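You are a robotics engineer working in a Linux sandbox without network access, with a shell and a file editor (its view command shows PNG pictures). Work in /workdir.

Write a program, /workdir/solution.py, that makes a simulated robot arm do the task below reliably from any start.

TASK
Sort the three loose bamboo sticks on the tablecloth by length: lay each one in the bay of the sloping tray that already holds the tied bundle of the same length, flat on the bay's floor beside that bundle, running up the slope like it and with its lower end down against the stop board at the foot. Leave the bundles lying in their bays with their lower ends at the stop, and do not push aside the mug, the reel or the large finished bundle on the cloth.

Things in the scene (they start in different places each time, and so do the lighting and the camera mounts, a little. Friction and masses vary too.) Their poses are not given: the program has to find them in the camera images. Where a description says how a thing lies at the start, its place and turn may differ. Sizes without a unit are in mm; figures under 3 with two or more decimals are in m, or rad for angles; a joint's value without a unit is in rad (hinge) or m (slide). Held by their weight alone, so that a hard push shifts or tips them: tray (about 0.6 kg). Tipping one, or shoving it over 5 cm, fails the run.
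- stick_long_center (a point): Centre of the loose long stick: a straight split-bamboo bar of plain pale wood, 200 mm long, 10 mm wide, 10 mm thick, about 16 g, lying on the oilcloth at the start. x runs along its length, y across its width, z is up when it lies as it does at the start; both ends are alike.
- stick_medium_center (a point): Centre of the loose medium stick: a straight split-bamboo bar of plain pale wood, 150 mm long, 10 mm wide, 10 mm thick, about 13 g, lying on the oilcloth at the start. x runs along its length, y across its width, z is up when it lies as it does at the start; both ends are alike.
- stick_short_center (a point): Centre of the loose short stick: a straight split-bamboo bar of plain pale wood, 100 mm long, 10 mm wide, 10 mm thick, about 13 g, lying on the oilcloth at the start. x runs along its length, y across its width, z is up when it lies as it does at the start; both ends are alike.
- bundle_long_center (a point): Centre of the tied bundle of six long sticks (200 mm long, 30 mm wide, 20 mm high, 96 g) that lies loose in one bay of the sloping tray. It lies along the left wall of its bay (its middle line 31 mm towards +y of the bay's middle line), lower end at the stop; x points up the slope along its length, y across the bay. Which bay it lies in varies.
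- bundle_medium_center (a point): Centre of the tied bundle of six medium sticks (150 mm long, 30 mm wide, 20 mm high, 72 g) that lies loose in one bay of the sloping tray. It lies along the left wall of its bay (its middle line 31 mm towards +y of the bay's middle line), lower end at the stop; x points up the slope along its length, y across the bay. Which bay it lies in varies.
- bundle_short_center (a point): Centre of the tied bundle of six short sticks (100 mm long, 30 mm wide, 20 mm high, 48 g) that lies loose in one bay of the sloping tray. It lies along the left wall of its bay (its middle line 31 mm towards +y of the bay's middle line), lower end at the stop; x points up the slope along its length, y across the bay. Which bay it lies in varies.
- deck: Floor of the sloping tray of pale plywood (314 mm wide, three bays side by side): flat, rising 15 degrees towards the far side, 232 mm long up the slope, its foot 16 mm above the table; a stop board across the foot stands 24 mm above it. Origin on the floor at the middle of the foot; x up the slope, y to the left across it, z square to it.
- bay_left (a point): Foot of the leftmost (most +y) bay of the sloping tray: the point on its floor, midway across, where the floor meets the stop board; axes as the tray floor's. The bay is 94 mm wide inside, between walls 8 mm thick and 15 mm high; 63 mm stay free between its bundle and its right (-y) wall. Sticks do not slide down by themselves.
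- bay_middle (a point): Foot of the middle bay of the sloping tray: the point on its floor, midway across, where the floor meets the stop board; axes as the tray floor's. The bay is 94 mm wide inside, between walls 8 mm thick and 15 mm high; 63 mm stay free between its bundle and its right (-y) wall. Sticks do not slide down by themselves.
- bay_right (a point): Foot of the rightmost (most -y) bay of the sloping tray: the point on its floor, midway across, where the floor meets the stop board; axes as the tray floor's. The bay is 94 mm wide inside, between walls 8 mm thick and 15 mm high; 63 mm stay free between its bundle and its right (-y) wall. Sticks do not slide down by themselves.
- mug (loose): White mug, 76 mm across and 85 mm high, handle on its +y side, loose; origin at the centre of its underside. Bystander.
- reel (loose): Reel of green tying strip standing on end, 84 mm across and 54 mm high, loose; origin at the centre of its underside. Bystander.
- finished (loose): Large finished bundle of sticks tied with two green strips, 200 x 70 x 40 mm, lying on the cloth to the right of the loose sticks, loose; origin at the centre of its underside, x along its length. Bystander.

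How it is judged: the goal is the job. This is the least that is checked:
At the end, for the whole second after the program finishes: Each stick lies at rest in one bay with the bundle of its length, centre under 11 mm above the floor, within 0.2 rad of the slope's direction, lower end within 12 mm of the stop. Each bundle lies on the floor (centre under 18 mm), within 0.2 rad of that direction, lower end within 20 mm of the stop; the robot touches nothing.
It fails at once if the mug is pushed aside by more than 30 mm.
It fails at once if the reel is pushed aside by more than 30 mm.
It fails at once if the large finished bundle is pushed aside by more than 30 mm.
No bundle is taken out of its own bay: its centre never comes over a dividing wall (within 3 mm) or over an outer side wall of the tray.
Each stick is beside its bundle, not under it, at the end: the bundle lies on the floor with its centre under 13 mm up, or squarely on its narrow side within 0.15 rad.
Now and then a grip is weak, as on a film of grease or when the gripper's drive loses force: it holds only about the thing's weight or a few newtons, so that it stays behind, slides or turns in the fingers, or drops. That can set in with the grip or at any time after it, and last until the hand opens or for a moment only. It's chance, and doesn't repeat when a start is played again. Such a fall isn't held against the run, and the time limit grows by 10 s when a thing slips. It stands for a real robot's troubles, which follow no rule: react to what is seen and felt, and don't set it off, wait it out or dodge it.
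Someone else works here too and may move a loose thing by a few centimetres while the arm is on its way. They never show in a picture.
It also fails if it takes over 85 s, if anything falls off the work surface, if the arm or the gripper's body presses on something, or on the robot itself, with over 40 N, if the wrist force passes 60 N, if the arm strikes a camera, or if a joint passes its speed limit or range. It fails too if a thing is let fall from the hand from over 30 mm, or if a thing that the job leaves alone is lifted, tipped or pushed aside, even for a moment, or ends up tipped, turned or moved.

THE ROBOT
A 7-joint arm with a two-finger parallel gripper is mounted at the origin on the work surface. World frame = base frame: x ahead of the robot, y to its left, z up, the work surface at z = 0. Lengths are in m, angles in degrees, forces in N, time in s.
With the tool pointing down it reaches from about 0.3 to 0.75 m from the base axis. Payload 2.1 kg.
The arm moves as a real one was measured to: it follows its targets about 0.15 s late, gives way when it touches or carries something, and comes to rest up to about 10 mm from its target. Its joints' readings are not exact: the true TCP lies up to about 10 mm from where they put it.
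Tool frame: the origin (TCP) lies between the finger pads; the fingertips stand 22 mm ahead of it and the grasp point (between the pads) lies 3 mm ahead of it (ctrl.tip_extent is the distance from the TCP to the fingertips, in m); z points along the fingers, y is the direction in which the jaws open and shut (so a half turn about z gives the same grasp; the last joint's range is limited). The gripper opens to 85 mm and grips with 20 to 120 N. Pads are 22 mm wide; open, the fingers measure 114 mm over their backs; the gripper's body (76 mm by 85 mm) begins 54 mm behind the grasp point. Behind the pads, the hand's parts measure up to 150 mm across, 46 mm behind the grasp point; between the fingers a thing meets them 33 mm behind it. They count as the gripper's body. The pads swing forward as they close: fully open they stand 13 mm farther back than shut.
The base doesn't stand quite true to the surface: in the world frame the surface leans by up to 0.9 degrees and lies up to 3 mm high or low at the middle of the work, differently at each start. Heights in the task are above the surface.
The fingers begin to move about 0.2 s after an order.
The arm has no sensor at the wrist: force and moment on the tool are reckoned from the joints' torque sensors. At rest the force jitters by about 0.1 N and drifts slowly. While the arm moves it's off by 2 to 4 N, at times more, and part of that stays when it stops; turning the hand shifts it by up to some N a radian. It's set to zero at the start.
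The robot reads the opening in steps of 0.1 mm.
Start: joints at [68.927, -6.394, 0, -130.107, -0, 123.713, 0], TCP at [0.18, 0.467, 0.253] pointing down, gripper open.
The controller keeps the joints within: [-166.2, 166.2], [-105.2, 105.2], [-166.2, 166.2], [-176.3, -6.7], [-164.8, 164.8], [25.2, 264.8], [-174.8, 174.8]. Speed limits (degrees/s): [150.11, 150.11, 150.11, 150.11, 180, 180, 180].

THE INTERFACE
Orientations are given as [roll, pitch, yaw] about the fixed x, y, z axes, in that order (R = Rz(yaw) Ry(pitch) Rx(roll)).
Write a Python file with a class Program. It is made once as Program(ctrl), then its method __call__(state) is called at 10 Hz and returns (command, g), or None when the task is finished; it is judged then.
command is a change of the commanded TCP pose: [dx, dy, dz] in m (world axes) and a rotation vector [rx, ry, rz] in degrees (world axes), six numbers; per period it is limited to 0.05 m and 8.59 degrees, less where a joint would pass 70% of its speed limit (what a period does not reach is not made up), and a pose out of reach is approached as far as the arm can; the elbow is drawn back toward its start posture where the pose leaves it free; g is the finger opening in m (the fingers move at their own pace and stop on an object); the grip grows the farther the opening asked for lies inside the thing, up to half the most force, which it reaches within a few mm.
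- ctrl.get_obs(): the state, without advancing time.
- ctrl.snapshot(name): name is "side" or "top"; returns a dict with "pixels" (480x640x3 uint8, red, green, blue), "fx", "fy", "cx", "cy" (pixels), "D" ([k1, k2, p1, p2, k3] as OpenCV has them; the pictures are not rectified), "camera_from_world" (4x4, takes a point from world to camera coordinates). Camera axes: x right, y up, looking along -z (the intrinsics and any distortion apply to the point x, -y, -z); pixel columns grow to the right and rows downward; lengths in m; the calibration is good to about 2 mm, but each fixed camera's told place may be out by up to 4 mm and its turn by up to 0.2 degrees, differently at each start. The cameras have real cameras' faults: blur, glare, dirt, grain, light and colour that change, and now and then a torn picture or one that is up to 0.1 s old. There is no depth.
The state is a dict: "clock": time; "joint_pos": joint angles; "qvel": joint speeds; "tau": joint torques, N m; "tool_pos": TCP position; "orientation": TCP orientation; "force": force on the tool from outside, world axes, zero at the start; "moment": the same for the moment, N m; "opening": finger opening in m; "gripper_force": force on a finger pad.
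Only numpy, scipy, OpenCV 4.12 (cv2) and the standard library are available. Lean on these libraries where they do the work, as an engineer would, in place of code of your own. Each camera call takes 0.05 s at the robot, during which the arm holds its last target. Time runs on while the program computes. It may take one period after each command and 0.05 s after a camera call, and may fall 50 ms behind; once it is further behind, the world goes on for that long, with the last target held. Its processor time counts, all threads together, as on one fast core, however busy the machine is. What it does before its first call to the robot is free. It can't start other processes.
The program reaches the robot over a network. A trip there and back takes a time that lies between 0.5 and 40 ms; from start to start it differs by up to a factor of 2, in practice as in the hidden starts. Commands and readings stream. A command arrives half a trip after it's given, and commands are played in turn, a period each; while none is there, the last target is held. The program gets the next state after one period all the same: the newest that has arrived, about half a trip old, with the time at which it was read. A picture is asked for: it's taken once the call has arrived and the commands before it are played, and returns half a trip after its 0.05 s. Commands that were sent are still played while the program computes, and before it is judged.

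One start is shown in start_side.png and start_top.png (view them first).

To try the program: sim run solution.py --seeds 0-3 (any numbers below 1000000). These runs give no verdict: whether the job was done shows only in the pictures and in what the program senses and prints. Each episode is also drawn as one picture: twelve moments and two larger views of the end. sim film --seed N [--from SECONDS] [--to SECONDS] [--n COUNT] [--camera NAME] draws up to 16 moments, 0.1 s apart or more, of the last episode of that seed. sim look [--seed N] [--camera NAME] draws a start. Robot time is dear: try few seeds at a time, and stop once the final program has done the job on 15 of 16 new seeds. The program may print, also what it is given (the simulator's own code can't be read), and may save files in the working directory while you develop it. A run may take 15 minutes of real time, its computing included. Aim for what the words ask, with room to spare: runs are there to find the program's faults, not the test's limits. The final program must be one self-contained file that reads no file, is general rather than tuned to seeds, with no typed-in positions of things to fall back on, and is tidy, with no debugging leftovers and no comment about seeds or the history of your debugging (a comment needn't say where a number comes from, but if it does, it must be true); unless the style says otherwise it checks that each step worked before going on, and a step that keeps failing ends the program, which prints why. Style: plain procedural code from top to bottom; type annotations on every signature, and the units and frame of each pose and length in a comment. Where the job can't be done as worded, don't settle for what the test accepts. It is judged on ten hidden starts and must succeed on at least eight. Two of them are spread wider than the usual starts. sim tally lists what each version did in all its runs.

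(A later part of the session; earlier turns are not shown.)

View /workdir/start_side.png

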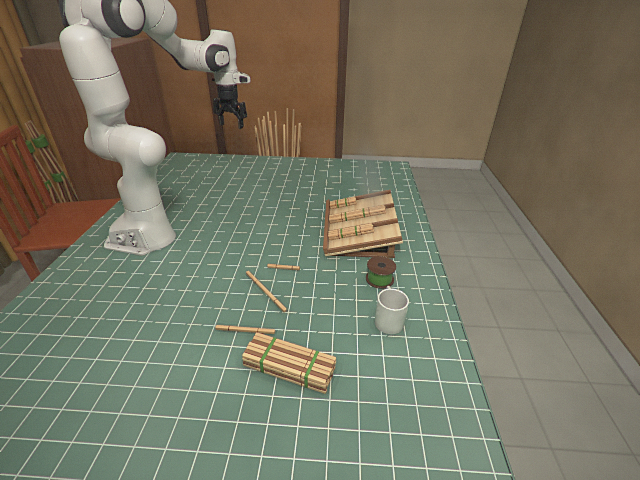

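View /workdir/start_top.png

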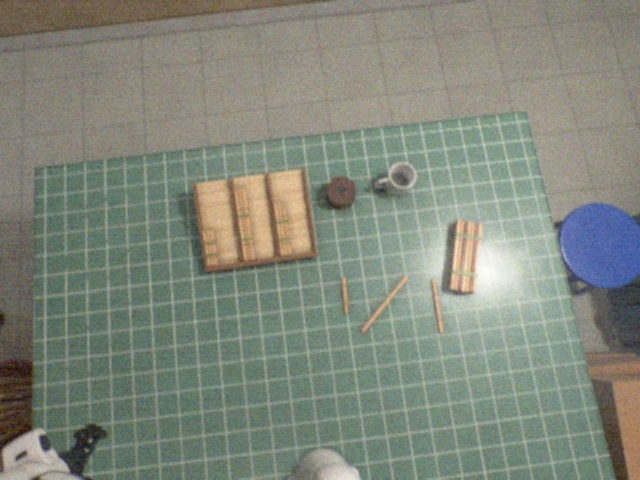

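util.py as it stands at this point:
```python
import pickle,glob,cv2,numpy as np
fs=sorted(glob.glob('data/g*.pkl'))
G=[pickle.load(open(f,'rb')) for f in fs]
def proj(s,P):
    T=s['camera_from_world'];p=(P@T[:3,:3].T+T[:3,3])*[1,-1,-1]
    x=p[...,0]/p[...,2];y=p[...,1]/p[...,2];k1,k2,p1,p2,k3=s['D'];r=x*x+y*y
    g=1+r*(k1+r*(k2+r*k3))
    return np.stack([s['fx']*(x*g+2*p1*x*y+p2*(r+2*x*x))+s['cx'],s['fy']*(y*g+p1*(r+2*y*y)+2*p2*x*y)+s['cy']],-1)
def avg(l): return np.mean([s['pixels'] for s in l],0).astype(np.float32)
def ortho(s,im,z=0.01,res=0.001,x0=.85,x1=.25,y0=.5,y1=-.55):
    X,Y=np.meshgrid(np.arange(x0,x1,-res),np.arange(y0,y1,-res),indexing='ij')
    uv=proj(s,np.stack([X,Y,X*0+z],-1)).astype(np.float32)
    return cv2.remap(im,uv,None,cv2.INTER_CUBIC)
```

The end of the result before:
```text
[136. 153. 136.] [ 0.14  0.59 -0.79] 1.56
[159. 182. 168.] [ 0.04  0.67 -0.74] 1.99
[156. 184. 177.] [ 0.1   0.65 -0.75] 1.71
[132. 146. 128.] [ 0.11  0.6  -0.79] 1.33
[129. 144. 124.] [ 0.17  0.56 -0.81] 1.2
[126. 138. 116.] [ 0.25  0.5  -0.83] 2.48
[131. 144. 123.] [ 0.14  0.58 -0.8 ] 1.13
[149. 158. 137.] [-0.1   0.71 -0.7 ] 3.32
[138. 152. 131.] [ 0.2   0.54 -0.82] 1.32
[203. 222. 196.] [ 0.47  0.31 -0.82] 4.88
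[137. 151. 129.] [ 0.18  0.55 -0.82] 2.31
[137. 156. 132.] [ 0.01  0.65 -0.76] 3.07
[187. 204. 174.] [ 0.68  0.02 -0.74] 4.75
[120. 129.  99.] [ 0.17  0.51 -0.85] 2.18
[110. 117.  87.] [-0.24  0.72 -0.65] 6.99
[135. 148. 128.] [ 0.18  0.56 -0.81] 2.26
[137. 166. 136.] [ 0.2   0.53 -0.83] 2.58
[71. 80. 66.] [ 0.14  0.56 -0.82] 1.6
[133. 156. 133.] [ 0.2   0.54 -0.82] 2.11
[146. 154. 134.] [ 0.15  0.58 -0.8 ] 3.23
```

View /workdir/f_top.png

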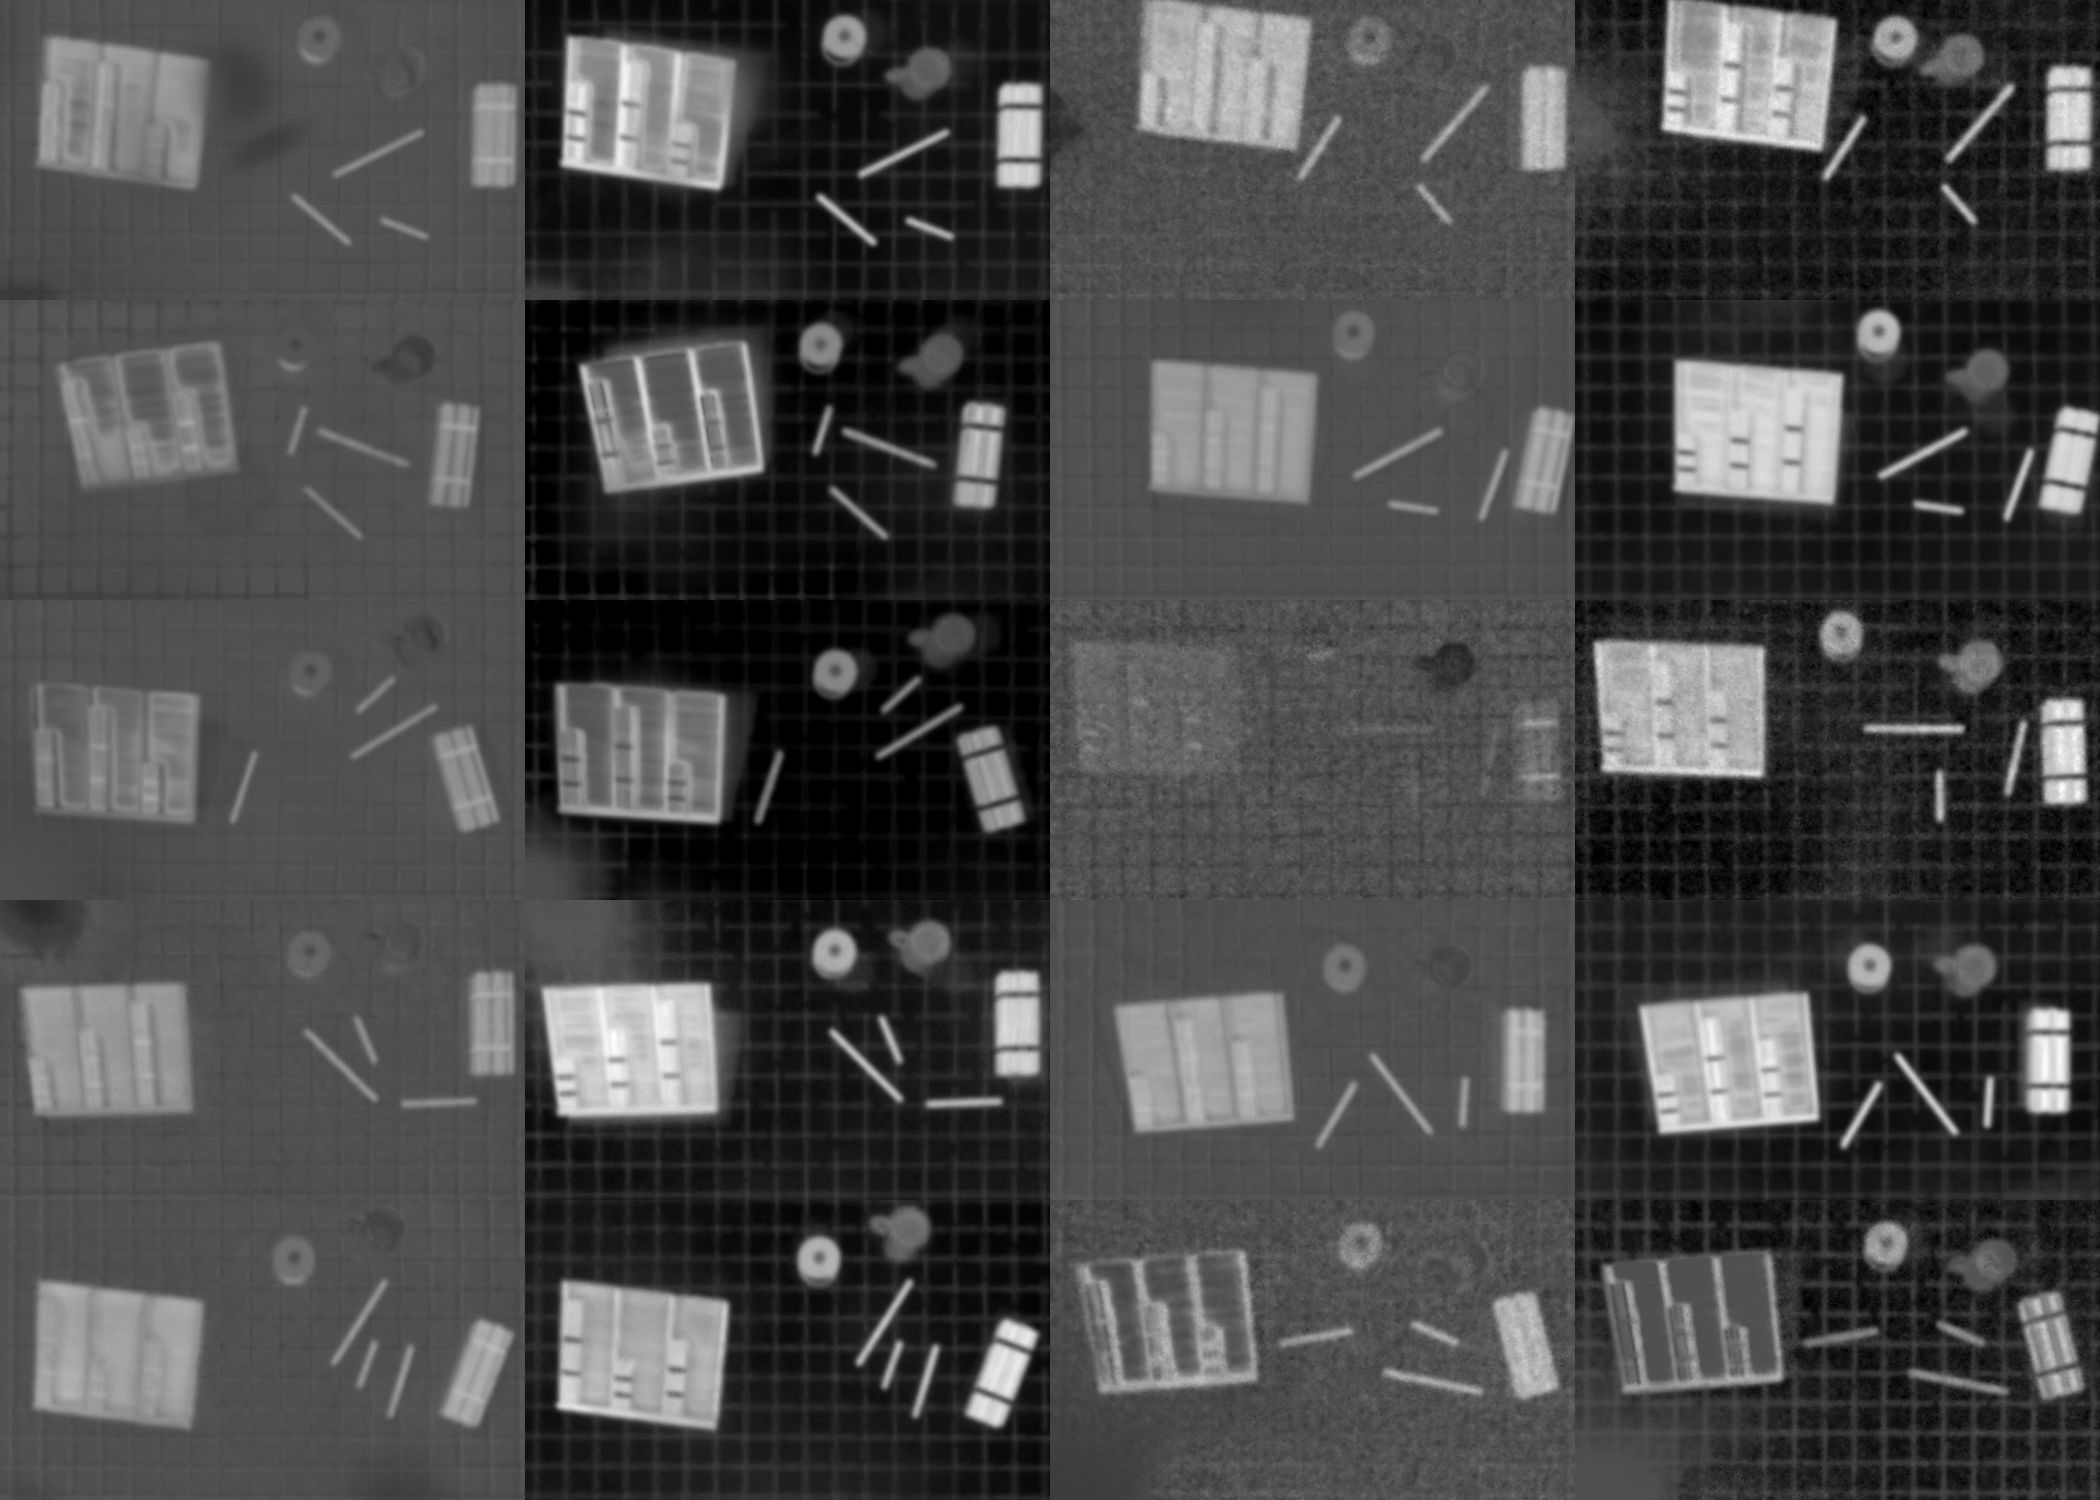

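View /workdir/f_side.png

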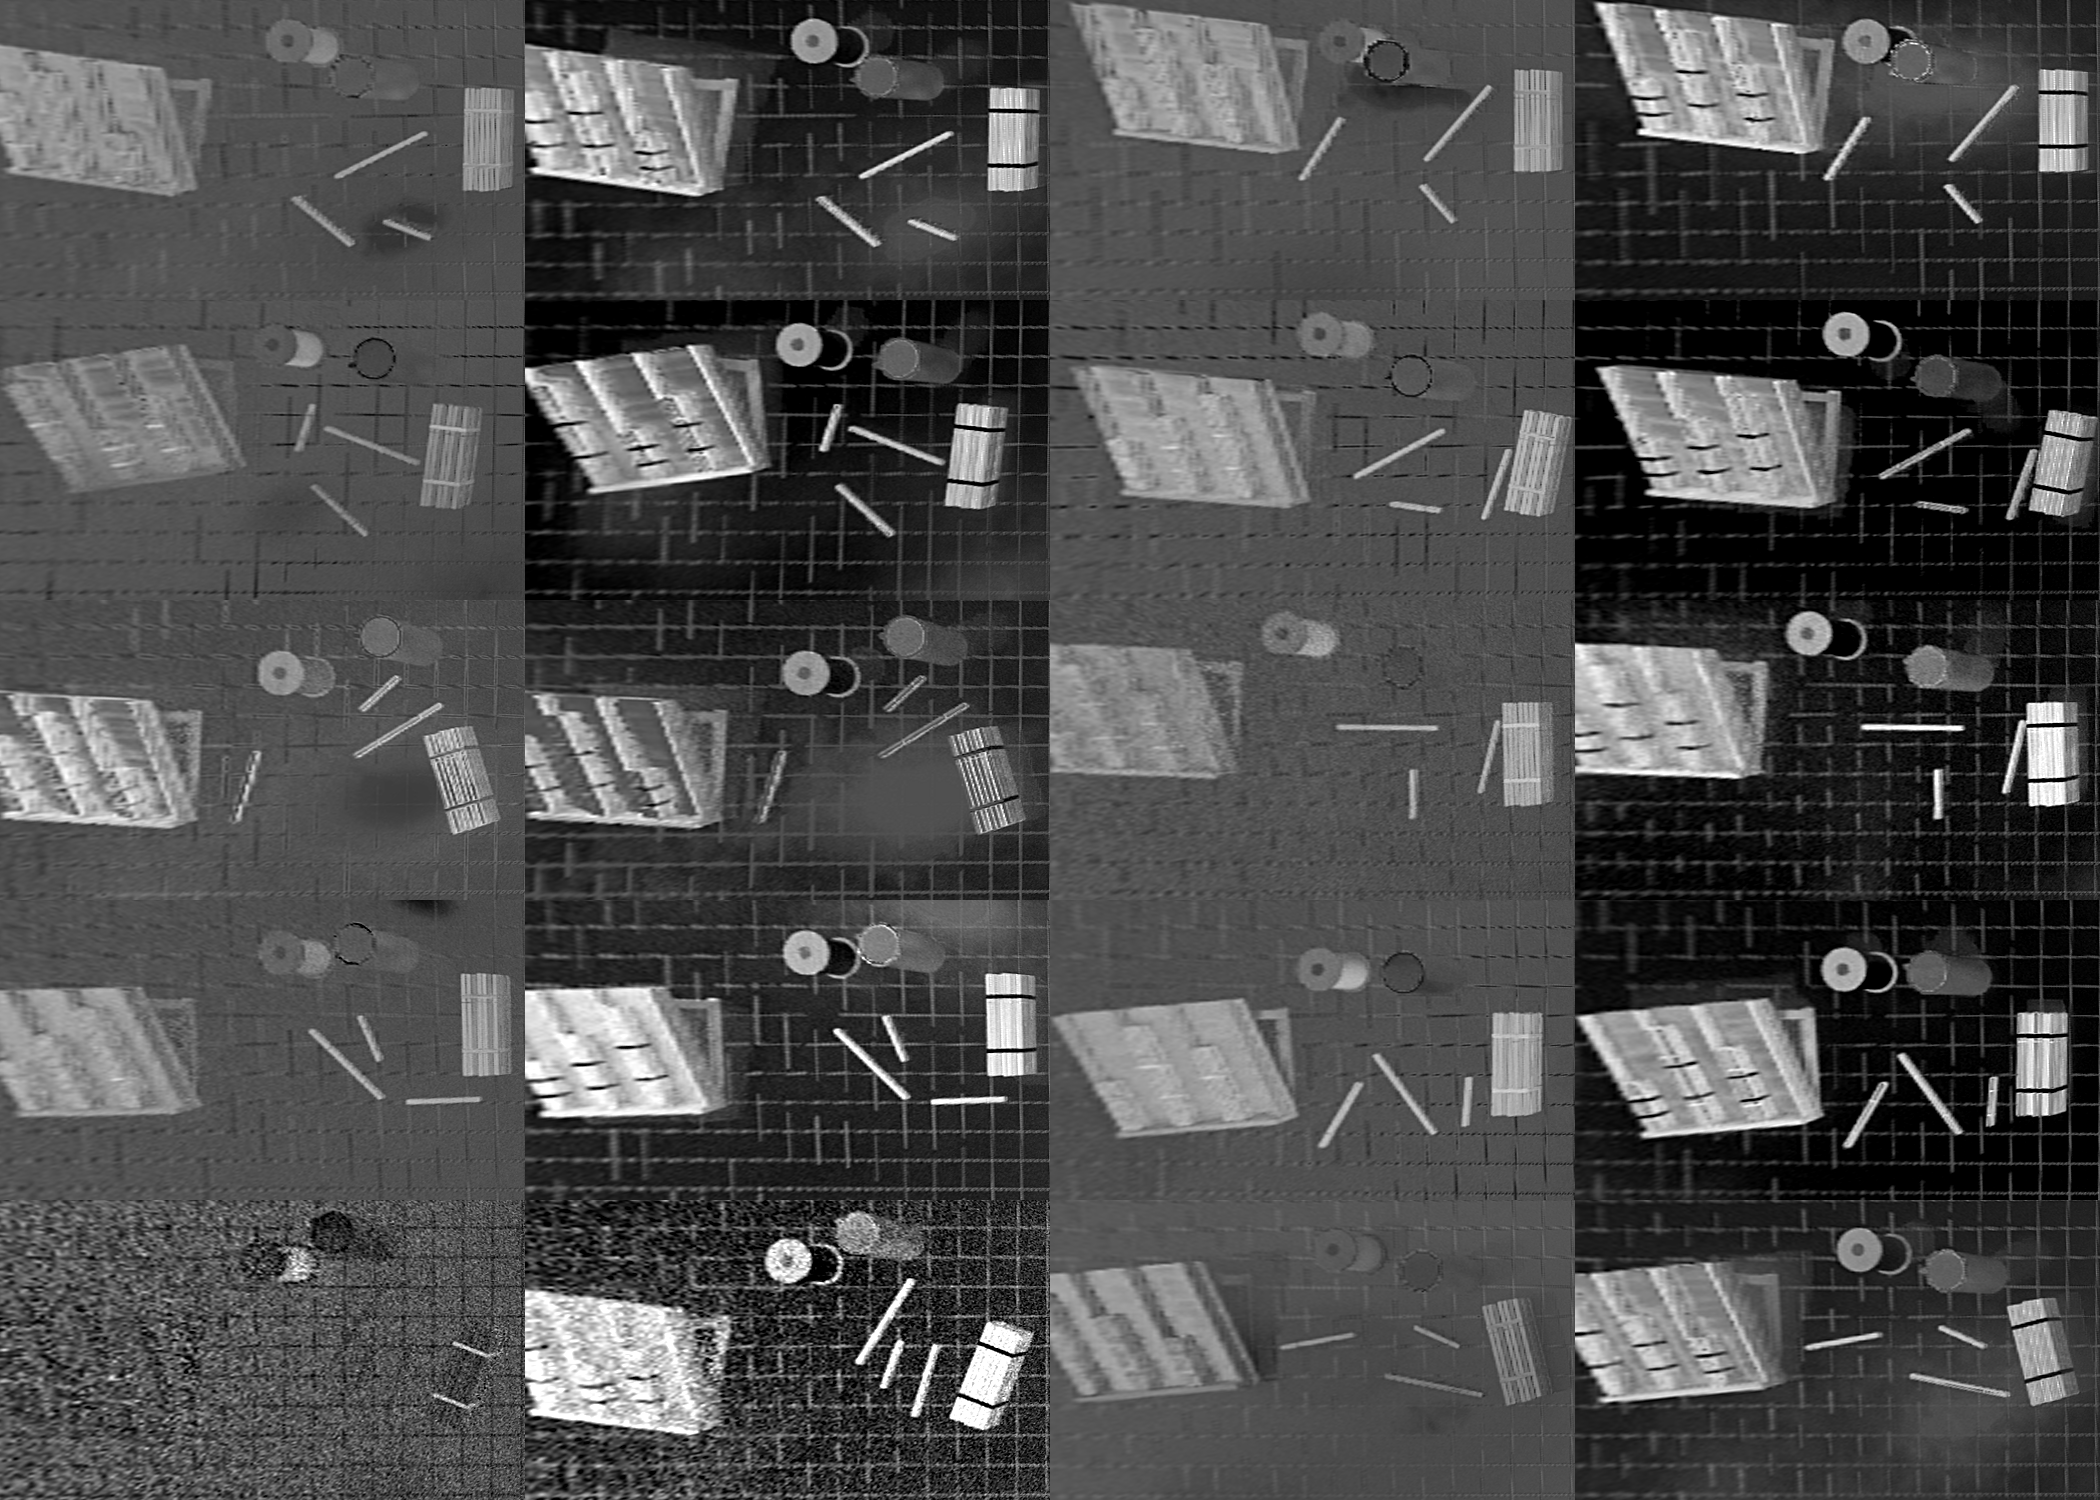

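```bash
cd /workdir; cat > t2.py <<'E'
from util import *
from scipy.spatial.transform import Rotation as Rot
from scipy.optimize import least_squares
from scipy.ndimage import map_coordinates, gaussian_filter1d
import time
def frame(p): return Rot.from_euler('yz',[-np.radians(15),p[2]]).as_matrix(), np.array([p[0],p[1],.016])
def tw(p,Q):
    R,t=frame(p); return Q@R.T+t
def samp(im,uv): 
    u=uv.astype(np.float32); return cv2.remap(im,u.reshape(-1,u.shape[-2],2),None,cv2.INTER_LINEAR,borderMode=cv2.BORDER_REPLICATE).reshape(uv.shape[:-1]+im.shape[2:])
T=.008
E=[((-T,-.15,.024),(-T,.15,.024)),((0,.157,.015),(.225,.157,.015)),((.232,.145,0),(.232,-.145,0)),((.225,-.157,0),(0,-.157,0))]
def edges(s,w,P,reach):
    uv=proj(s,P); d=uv[:,-1]-uv[:,0]; d/=np.linalg.norm(d,axis=1)[:,None]
    n=np.stack([-d[:,1],d[:,0]],1); n*=np.sign(np.sum((uv.mean(1)-uv.mean((0,1)))*n,1))[:,None]
    o=np.arange(-reach,reach+.01,.1)
    prof=samp(w,uv[:,:,None]+o[:,None]*n[:,None,None])
    prof=prof.reshape(len(P),4,-1,len(o)).mean(2)
    g=-gaussian_filter1d(prof,7,order=1,mode='nearest')
    off=o[g.argmax(-1)]
    c=uv.reshape(len(P),4,-1,2).mean(2)
    return c+off[...,None]*n[:,None],n,g.max(-1)
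def cen(s,P): return proj(s,P).reshape(len(P),4,-1,2).mean(2)
Q=np.array([np.linspace(a,b,40) for a,b in E])
out=[];out2=[]
for g in G:
    t0=time.time()
    s=g['top'][0]; im=np.median([x['pixels'] for x in g['top'][:3]],0).astype(np.float32)
    s2=dict(g['side'][0]); im2=np.median([x['pixels'] for x in g['side'][:3]],0).astype(np.float32)
    k=np.float32([1,-.5,-.5]); w=im@k; w2=im2@k
    o=ortho(s,cv2.GaussianBlur(w,(0,0),1),z=.05,res=.004,x0=.92,x1=.3,y0=.6,y1=-.2)
    th,m=cv2.threshold(np.clip(o+60,0,255).astype(np.uint8),0,1,cv2.THRESH_OTSU)
    m=cv2.morphologyEx(m,cv2.MORPH_OPEN,np.ones((3,3)))
    c=max(cv2.findContours(m,0,1)[0],key=lambda c:cv2.contourArea(c))
    (u,v),(a,b),ang=cv2.minAreaRect(c); yaw=-np.radians((ang+45)%90-45)
    p=np.array([.92-v*.004-.11*np.cos(yaw),.6-u*.004-.11*np.sin(yaw),yaw]);p0=p
    for reach in (8,3):
        pts,n,gr=edges(s,w,tw(p,Q),reach)
        f=lambda p:np.sum((pts-cen(s,tw(p,Q)))*n[:,None],-1).ravel()
        p=least_squares(f,p,loss='soft_l1',f_scale=.4).x
    r=f(p).reshape(4,4).mean(1)
    for reach in (5,3):
        pts,n,gr2=edges(s2,w2,tw(p,Q[:3]),reach)
        e=np.sum((pts-cen(s2,tw(p,Q[:3])))*n[:,None],-1)
        f2=lambda d:(e-(n@d)[:,None]).ravel()
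        d=least_squares(f2,[0,0],loss='soft_l1',f_scale=.4).x
        s2['cx']+=d[0];s2['cy']+=d[1]
    print(p.round(3),(p-p0).round(3),r.round(2),f(p).std().round(2) if 0 else '',np.round([s2['cx']-g['side'][0]['cx'],s2['cy']-g['side'][0]['cy']],1),f2(d).round(1),round(time.time()-t0,2))
    X,Y=np.meshgrid(np.arange(.26,-.04,-.001),np.arange(.19,-.19,-.001),indexing='ij')
    a=samp(im,proj(s,tw(p,np.stack([X,Y,X*0+.02],-1))));b=samp(im2,proj(s2,tw(p,np.stack([X,Y,X*0+.02],-1))))
    out2.append((a.copy(),b.copy()))
    for z in (a,b):
        z[260,::3]=(0,0,255)
        for y in (.157,.149,.055,.047,-.047,-.055,-.149,-.157): z[::4,int(round((.19-y)*1000))]=(0,0,255)
    out.append(np.hstack([a,b]))
cv2.imwrite('o.png',np.hstack([np.vstack(out[:5]),np.vstack(out[5:])])[...,::-1].astype(np.uint8))
import matplotlib; matplotlib.use('Agg'); import matplotlib.pyplot as plt
fig,ax=plt.subplots(2,1,figsize=(14,9))
for a,b in out2:
  for k,z in enumerate((a,b)):
    for y in (.133,.031,-.071):
        c=int((.19-y)*1000); ax[k].plot(260-np.arange(300),(z[:,c-10:c+10,0]-z[:,c-10:c+10,1]).mean(1),lw=.6)
    ax[k].set_xticks(range(-40,260,10));ax[k].grid(True)
plt.savefig('o2.png')
E
python3 t2.py
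```

View /workdir/o.png

View /workdir/o2.png

```text
[ 0.507  0.26  -0.142] [-0.002 -0.005 -0.   ] [0.87 0.44 1.88 0.36]  [-0.2 -1.4] [ 1.   1.   0.9  0.9  0.1 -0.  -0.2 -0.5  0.7  0.6  0.4  0.5] 0.3
[0.499 0.179 0.134] [-0.004 -0.002 -0.004] [0.82 0.37 2.2  0.41]  [1.6 1.4] [ 0.6  0.8  0.8  0.6 -0.  -0.  -0.1 -0.4  0.6  0.5  0.8  0.9] 0.21
[ 0.429  0.266 -0.062] [ 0.    -0.003 -0.007] [0.8  0.48 1.92 0.53]  [ 0.3 -1. ] [ 0.9  0.9  1.   1.1 -2.2 -2.3  0.4  0.1  0.7  0.4  0.4  0.9] 0.35
[0.437 0.27  0.03 ] [ 0.001 -0.007  0.006] [ 1.02 -0.23  0.98 -0.22]  [0.9 1.3] [ 0.4  0.4  0.3  0.1 -0.3 -0.1 -0.1  0.1  0.3  0.2  0.2  0.3] 0.28
[ 0.428  0.27  -0.132] [ 0.001 -0.005 -0.008] [ 1.03 -0.11  1.25 -0.11]  [ 0.6 -0.9] [ 1.   1.2  1.2  1.3  0.   0.  -0.1 -0.5  0.3  0.5  0.8  0.8] 0.18
[ 0.581  0.161 -0.119] [-0.001 -0.006  0.002] [0.87 0.63 1.73 0.62]  [-0.1 -0.9] [ 0.5  0.5  0.5  0.5 -0.1 -0.  -0.1 -0.1  0.8  0.3  0.4  0.4] 0.2
[ 0.469  0.137 -0.075] [-0.001 -0.005  0.001] [0.83 0.14 1.52 0.16]  [-0.1 -1.4] [ 0.4  0.3  0.3  0.2 -0.  -0.  -0.1 -0.1  1.4  1.3 -0.   0.1] 0.21
[ 0.516  0.278 -0.031] [ 0.    -0.002 -0.031] [0.84 0.31 1.53 0.35]  [ 1.4 -0.8] [ 0.7  0.6  0.5  0.5  0.1 -0.  -0.2 -0.4  0.6  0.5  0.5  0.3] 0.21
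[0.413 0.17  0.086] [ 0.001 -0.005  0.001] [0.77 0.41 1.35 0.43]  [-0.   0.9] [ 0.7  0.6  0.6  0.6  0.1  0.  -0.3 -0.4  0.5  0.5  0.5  0.5] 0.2
[0.49  0.241 0.088] [ 0.002 -0.005  0.006] [0.94 0.48 2.04 0.54]  [-2.3  0.3] [ 0.7  0.6  0.3  0.2  0.   0.  -0.2 -0.4  0.6  0.2  0.4  0.4] 0.29
Traceback (most recent call last):
  File "/workdir/t2.py", line 57, in <module>
    import matplotlib; matplotlib.use('Agg'); import matplotlib.pyplot as plt
    ^^^^^^^^^^^^^^^^^
ModuleNotFoundError: No module named 'matplotlib'
```

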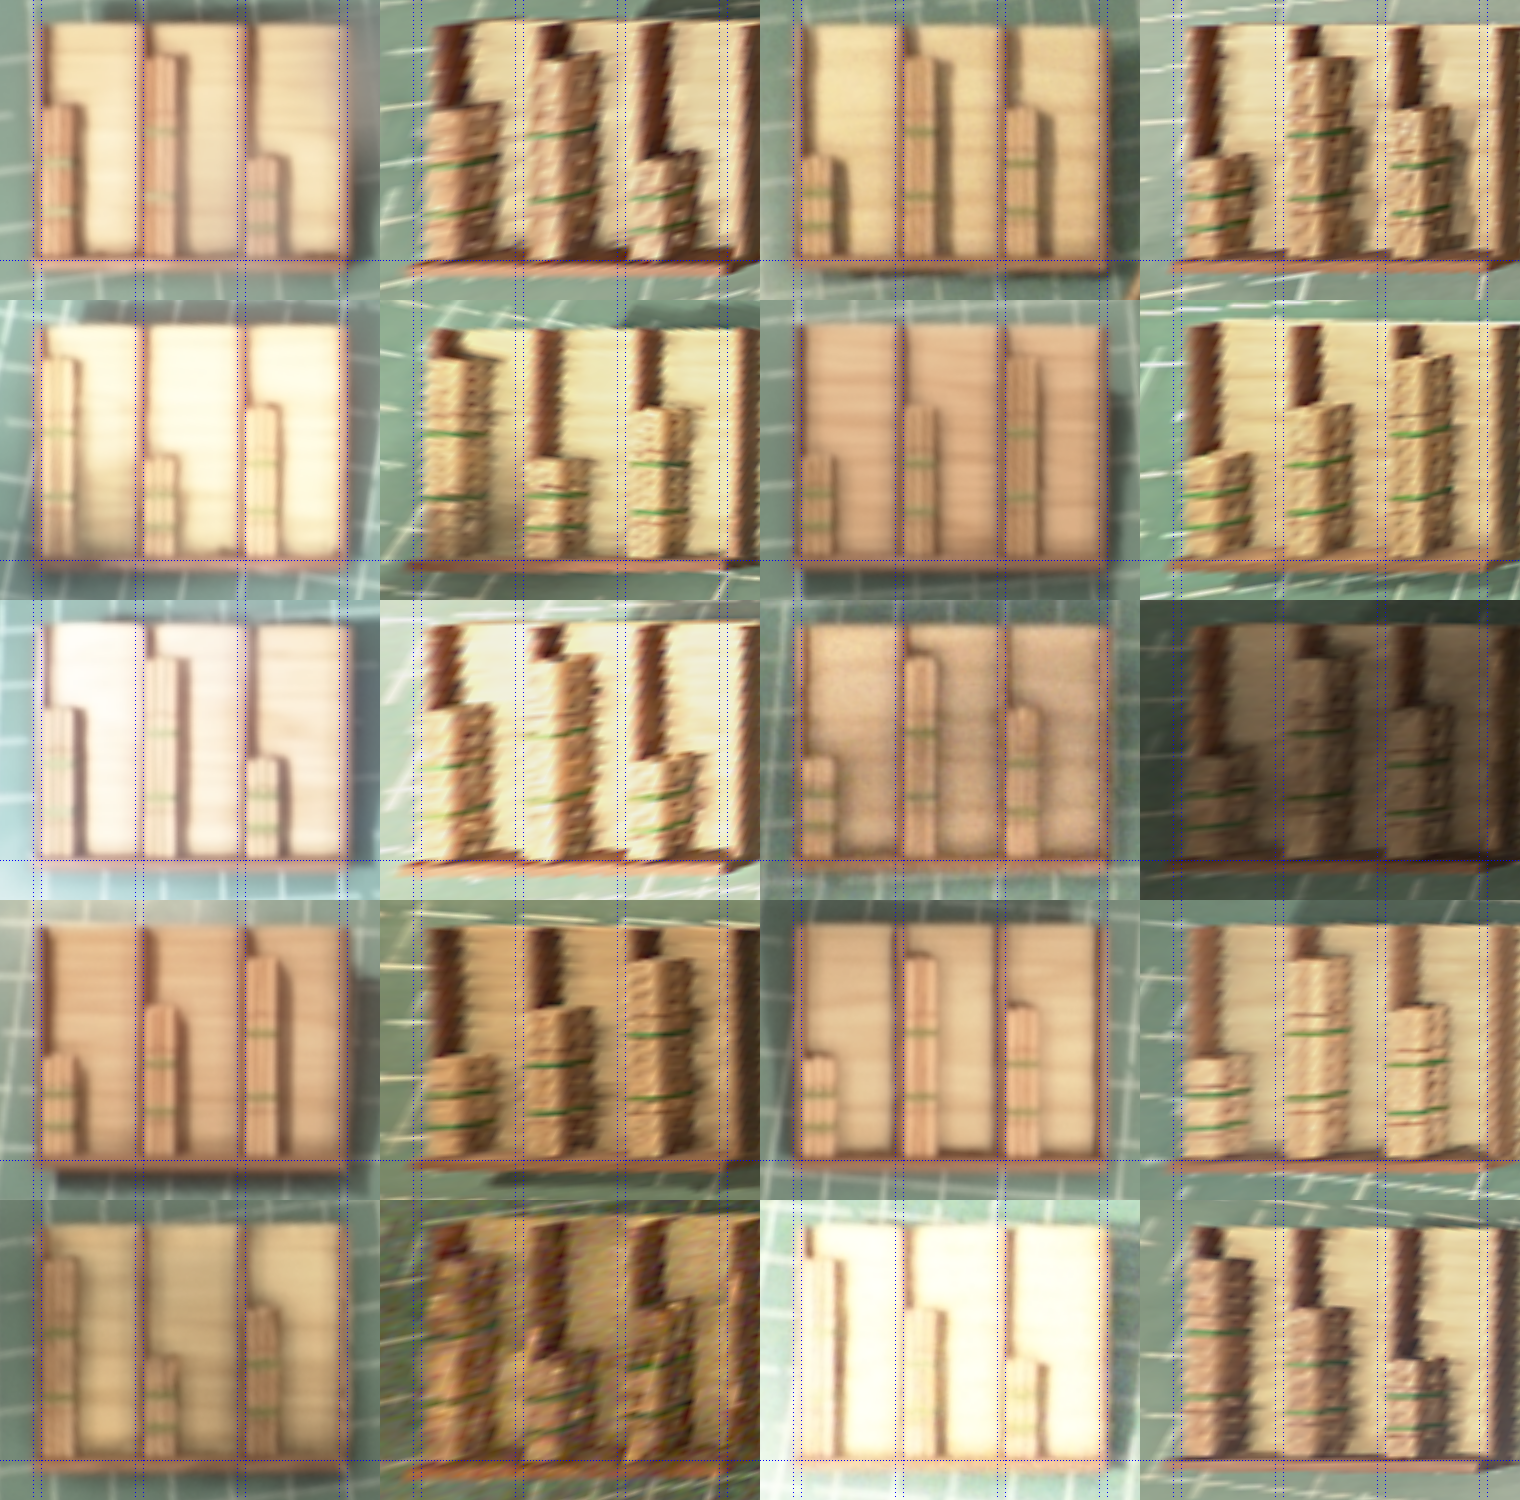

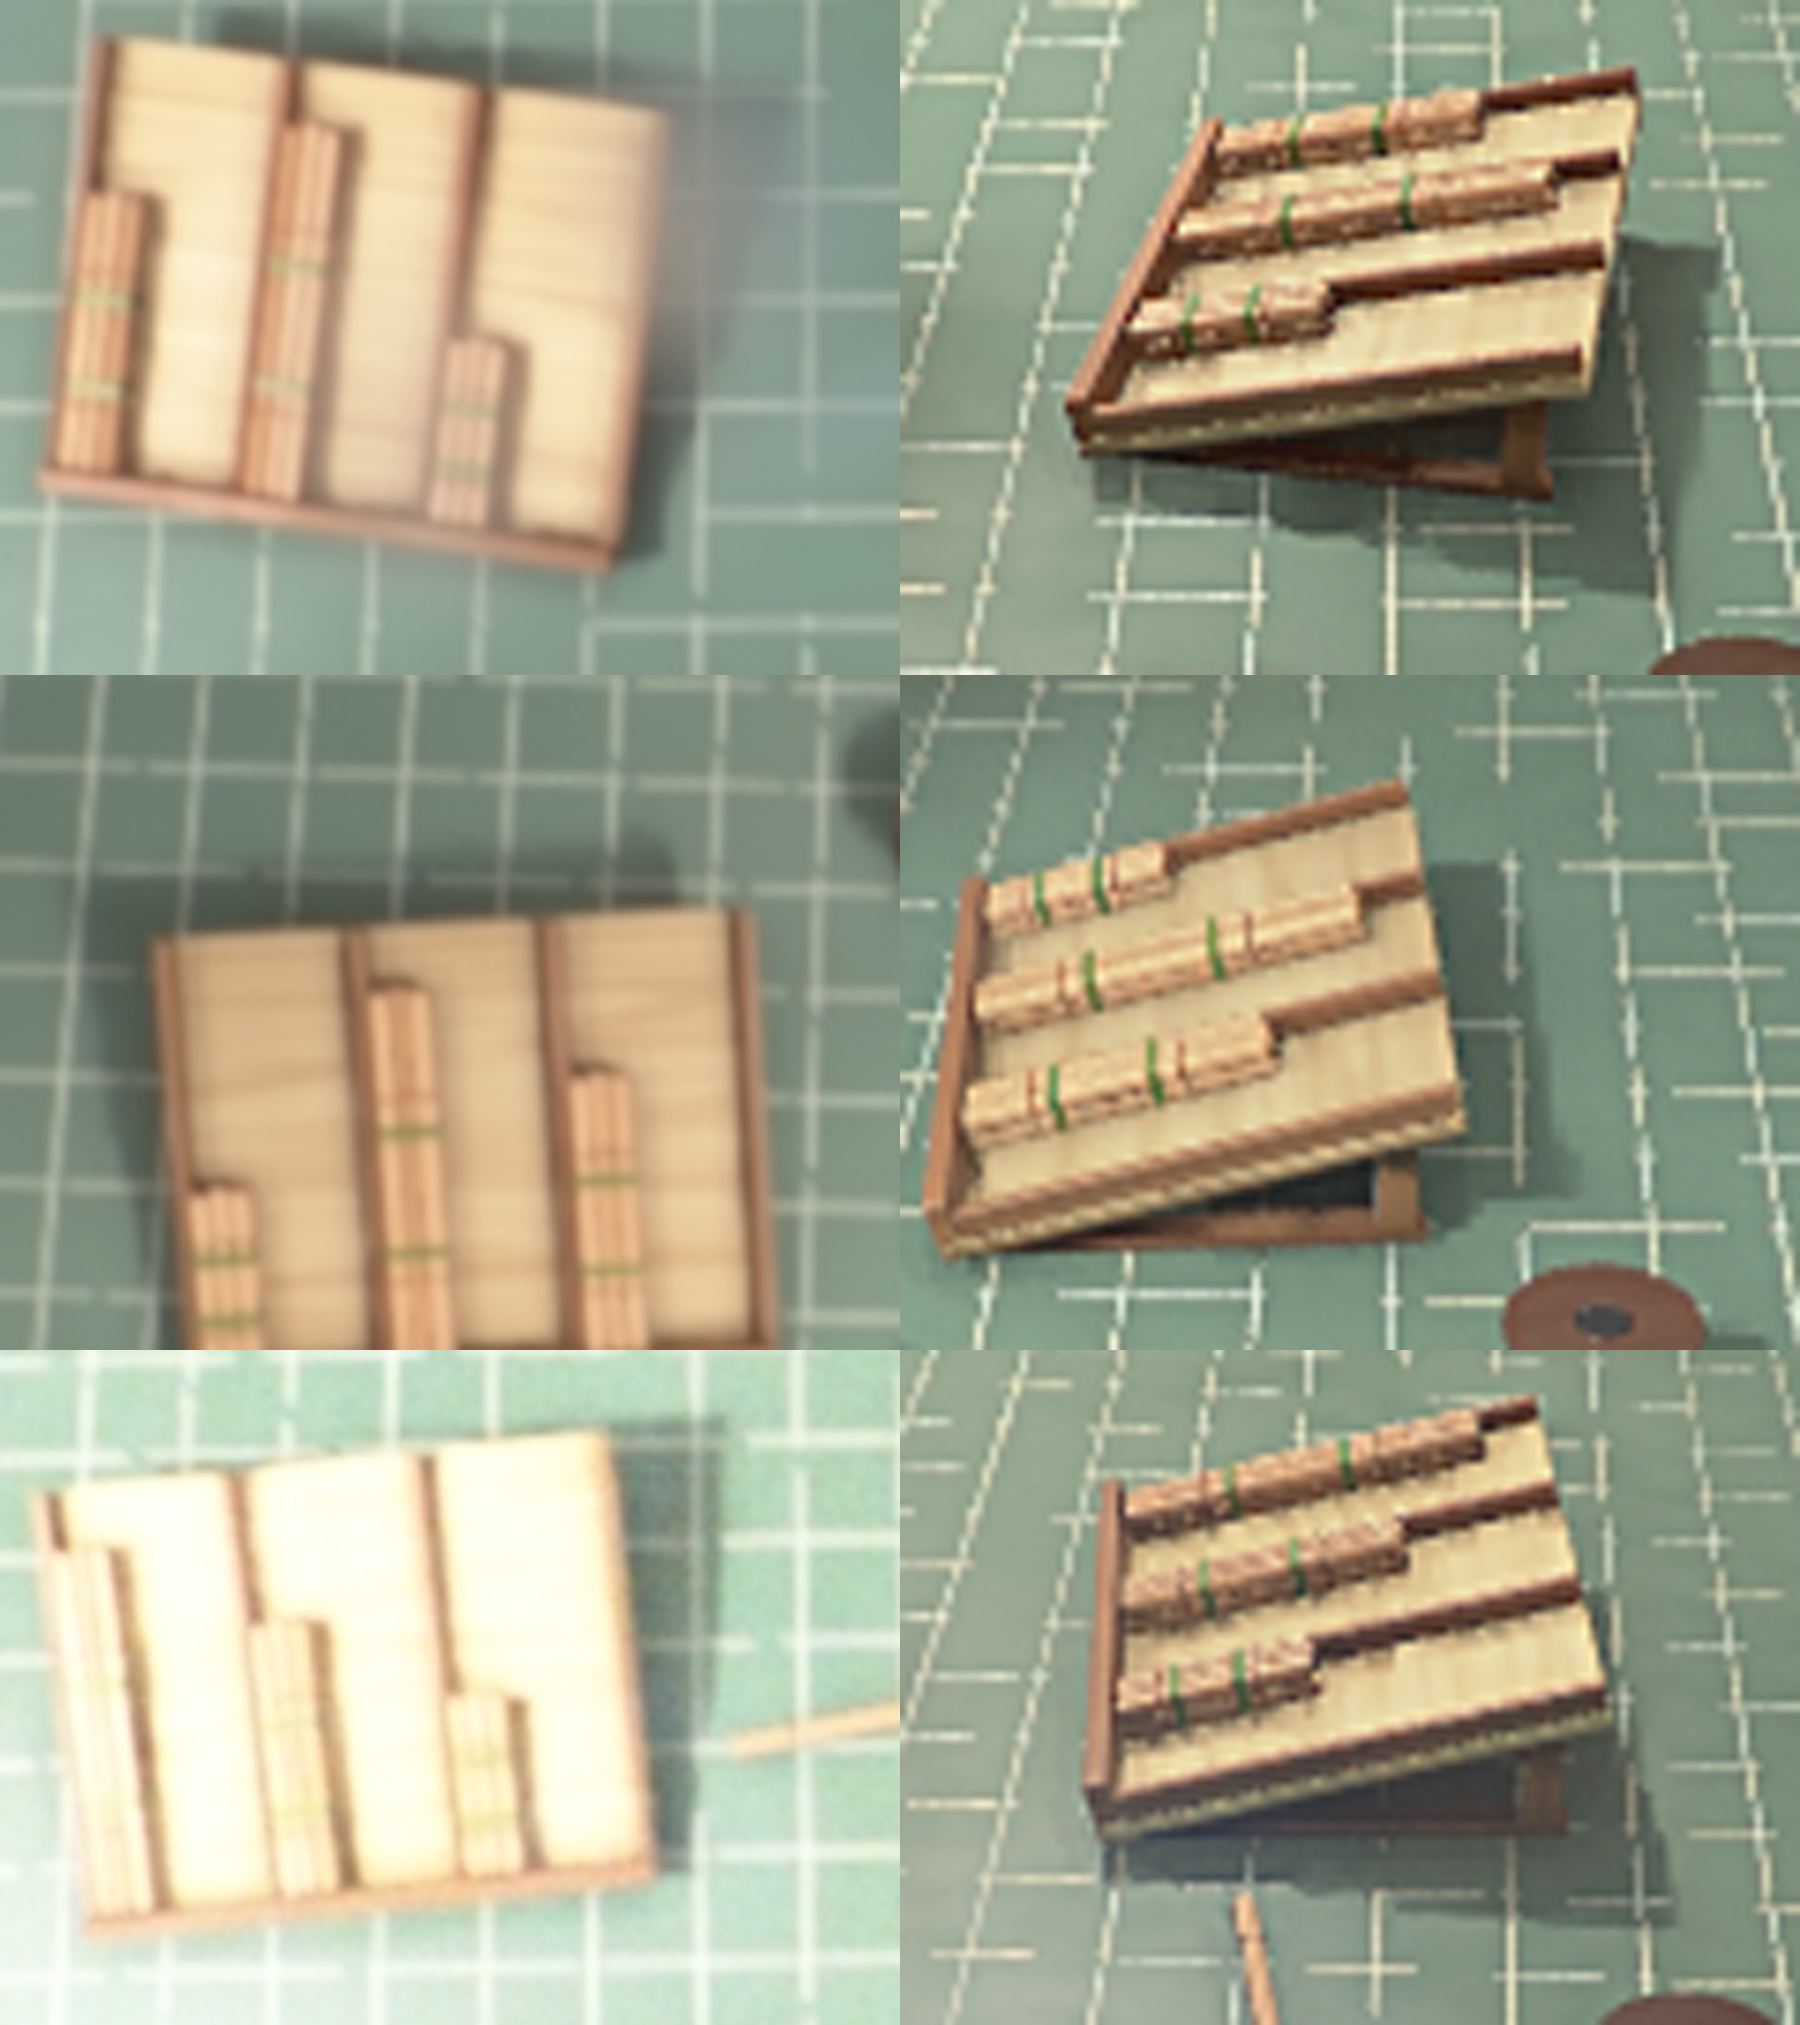

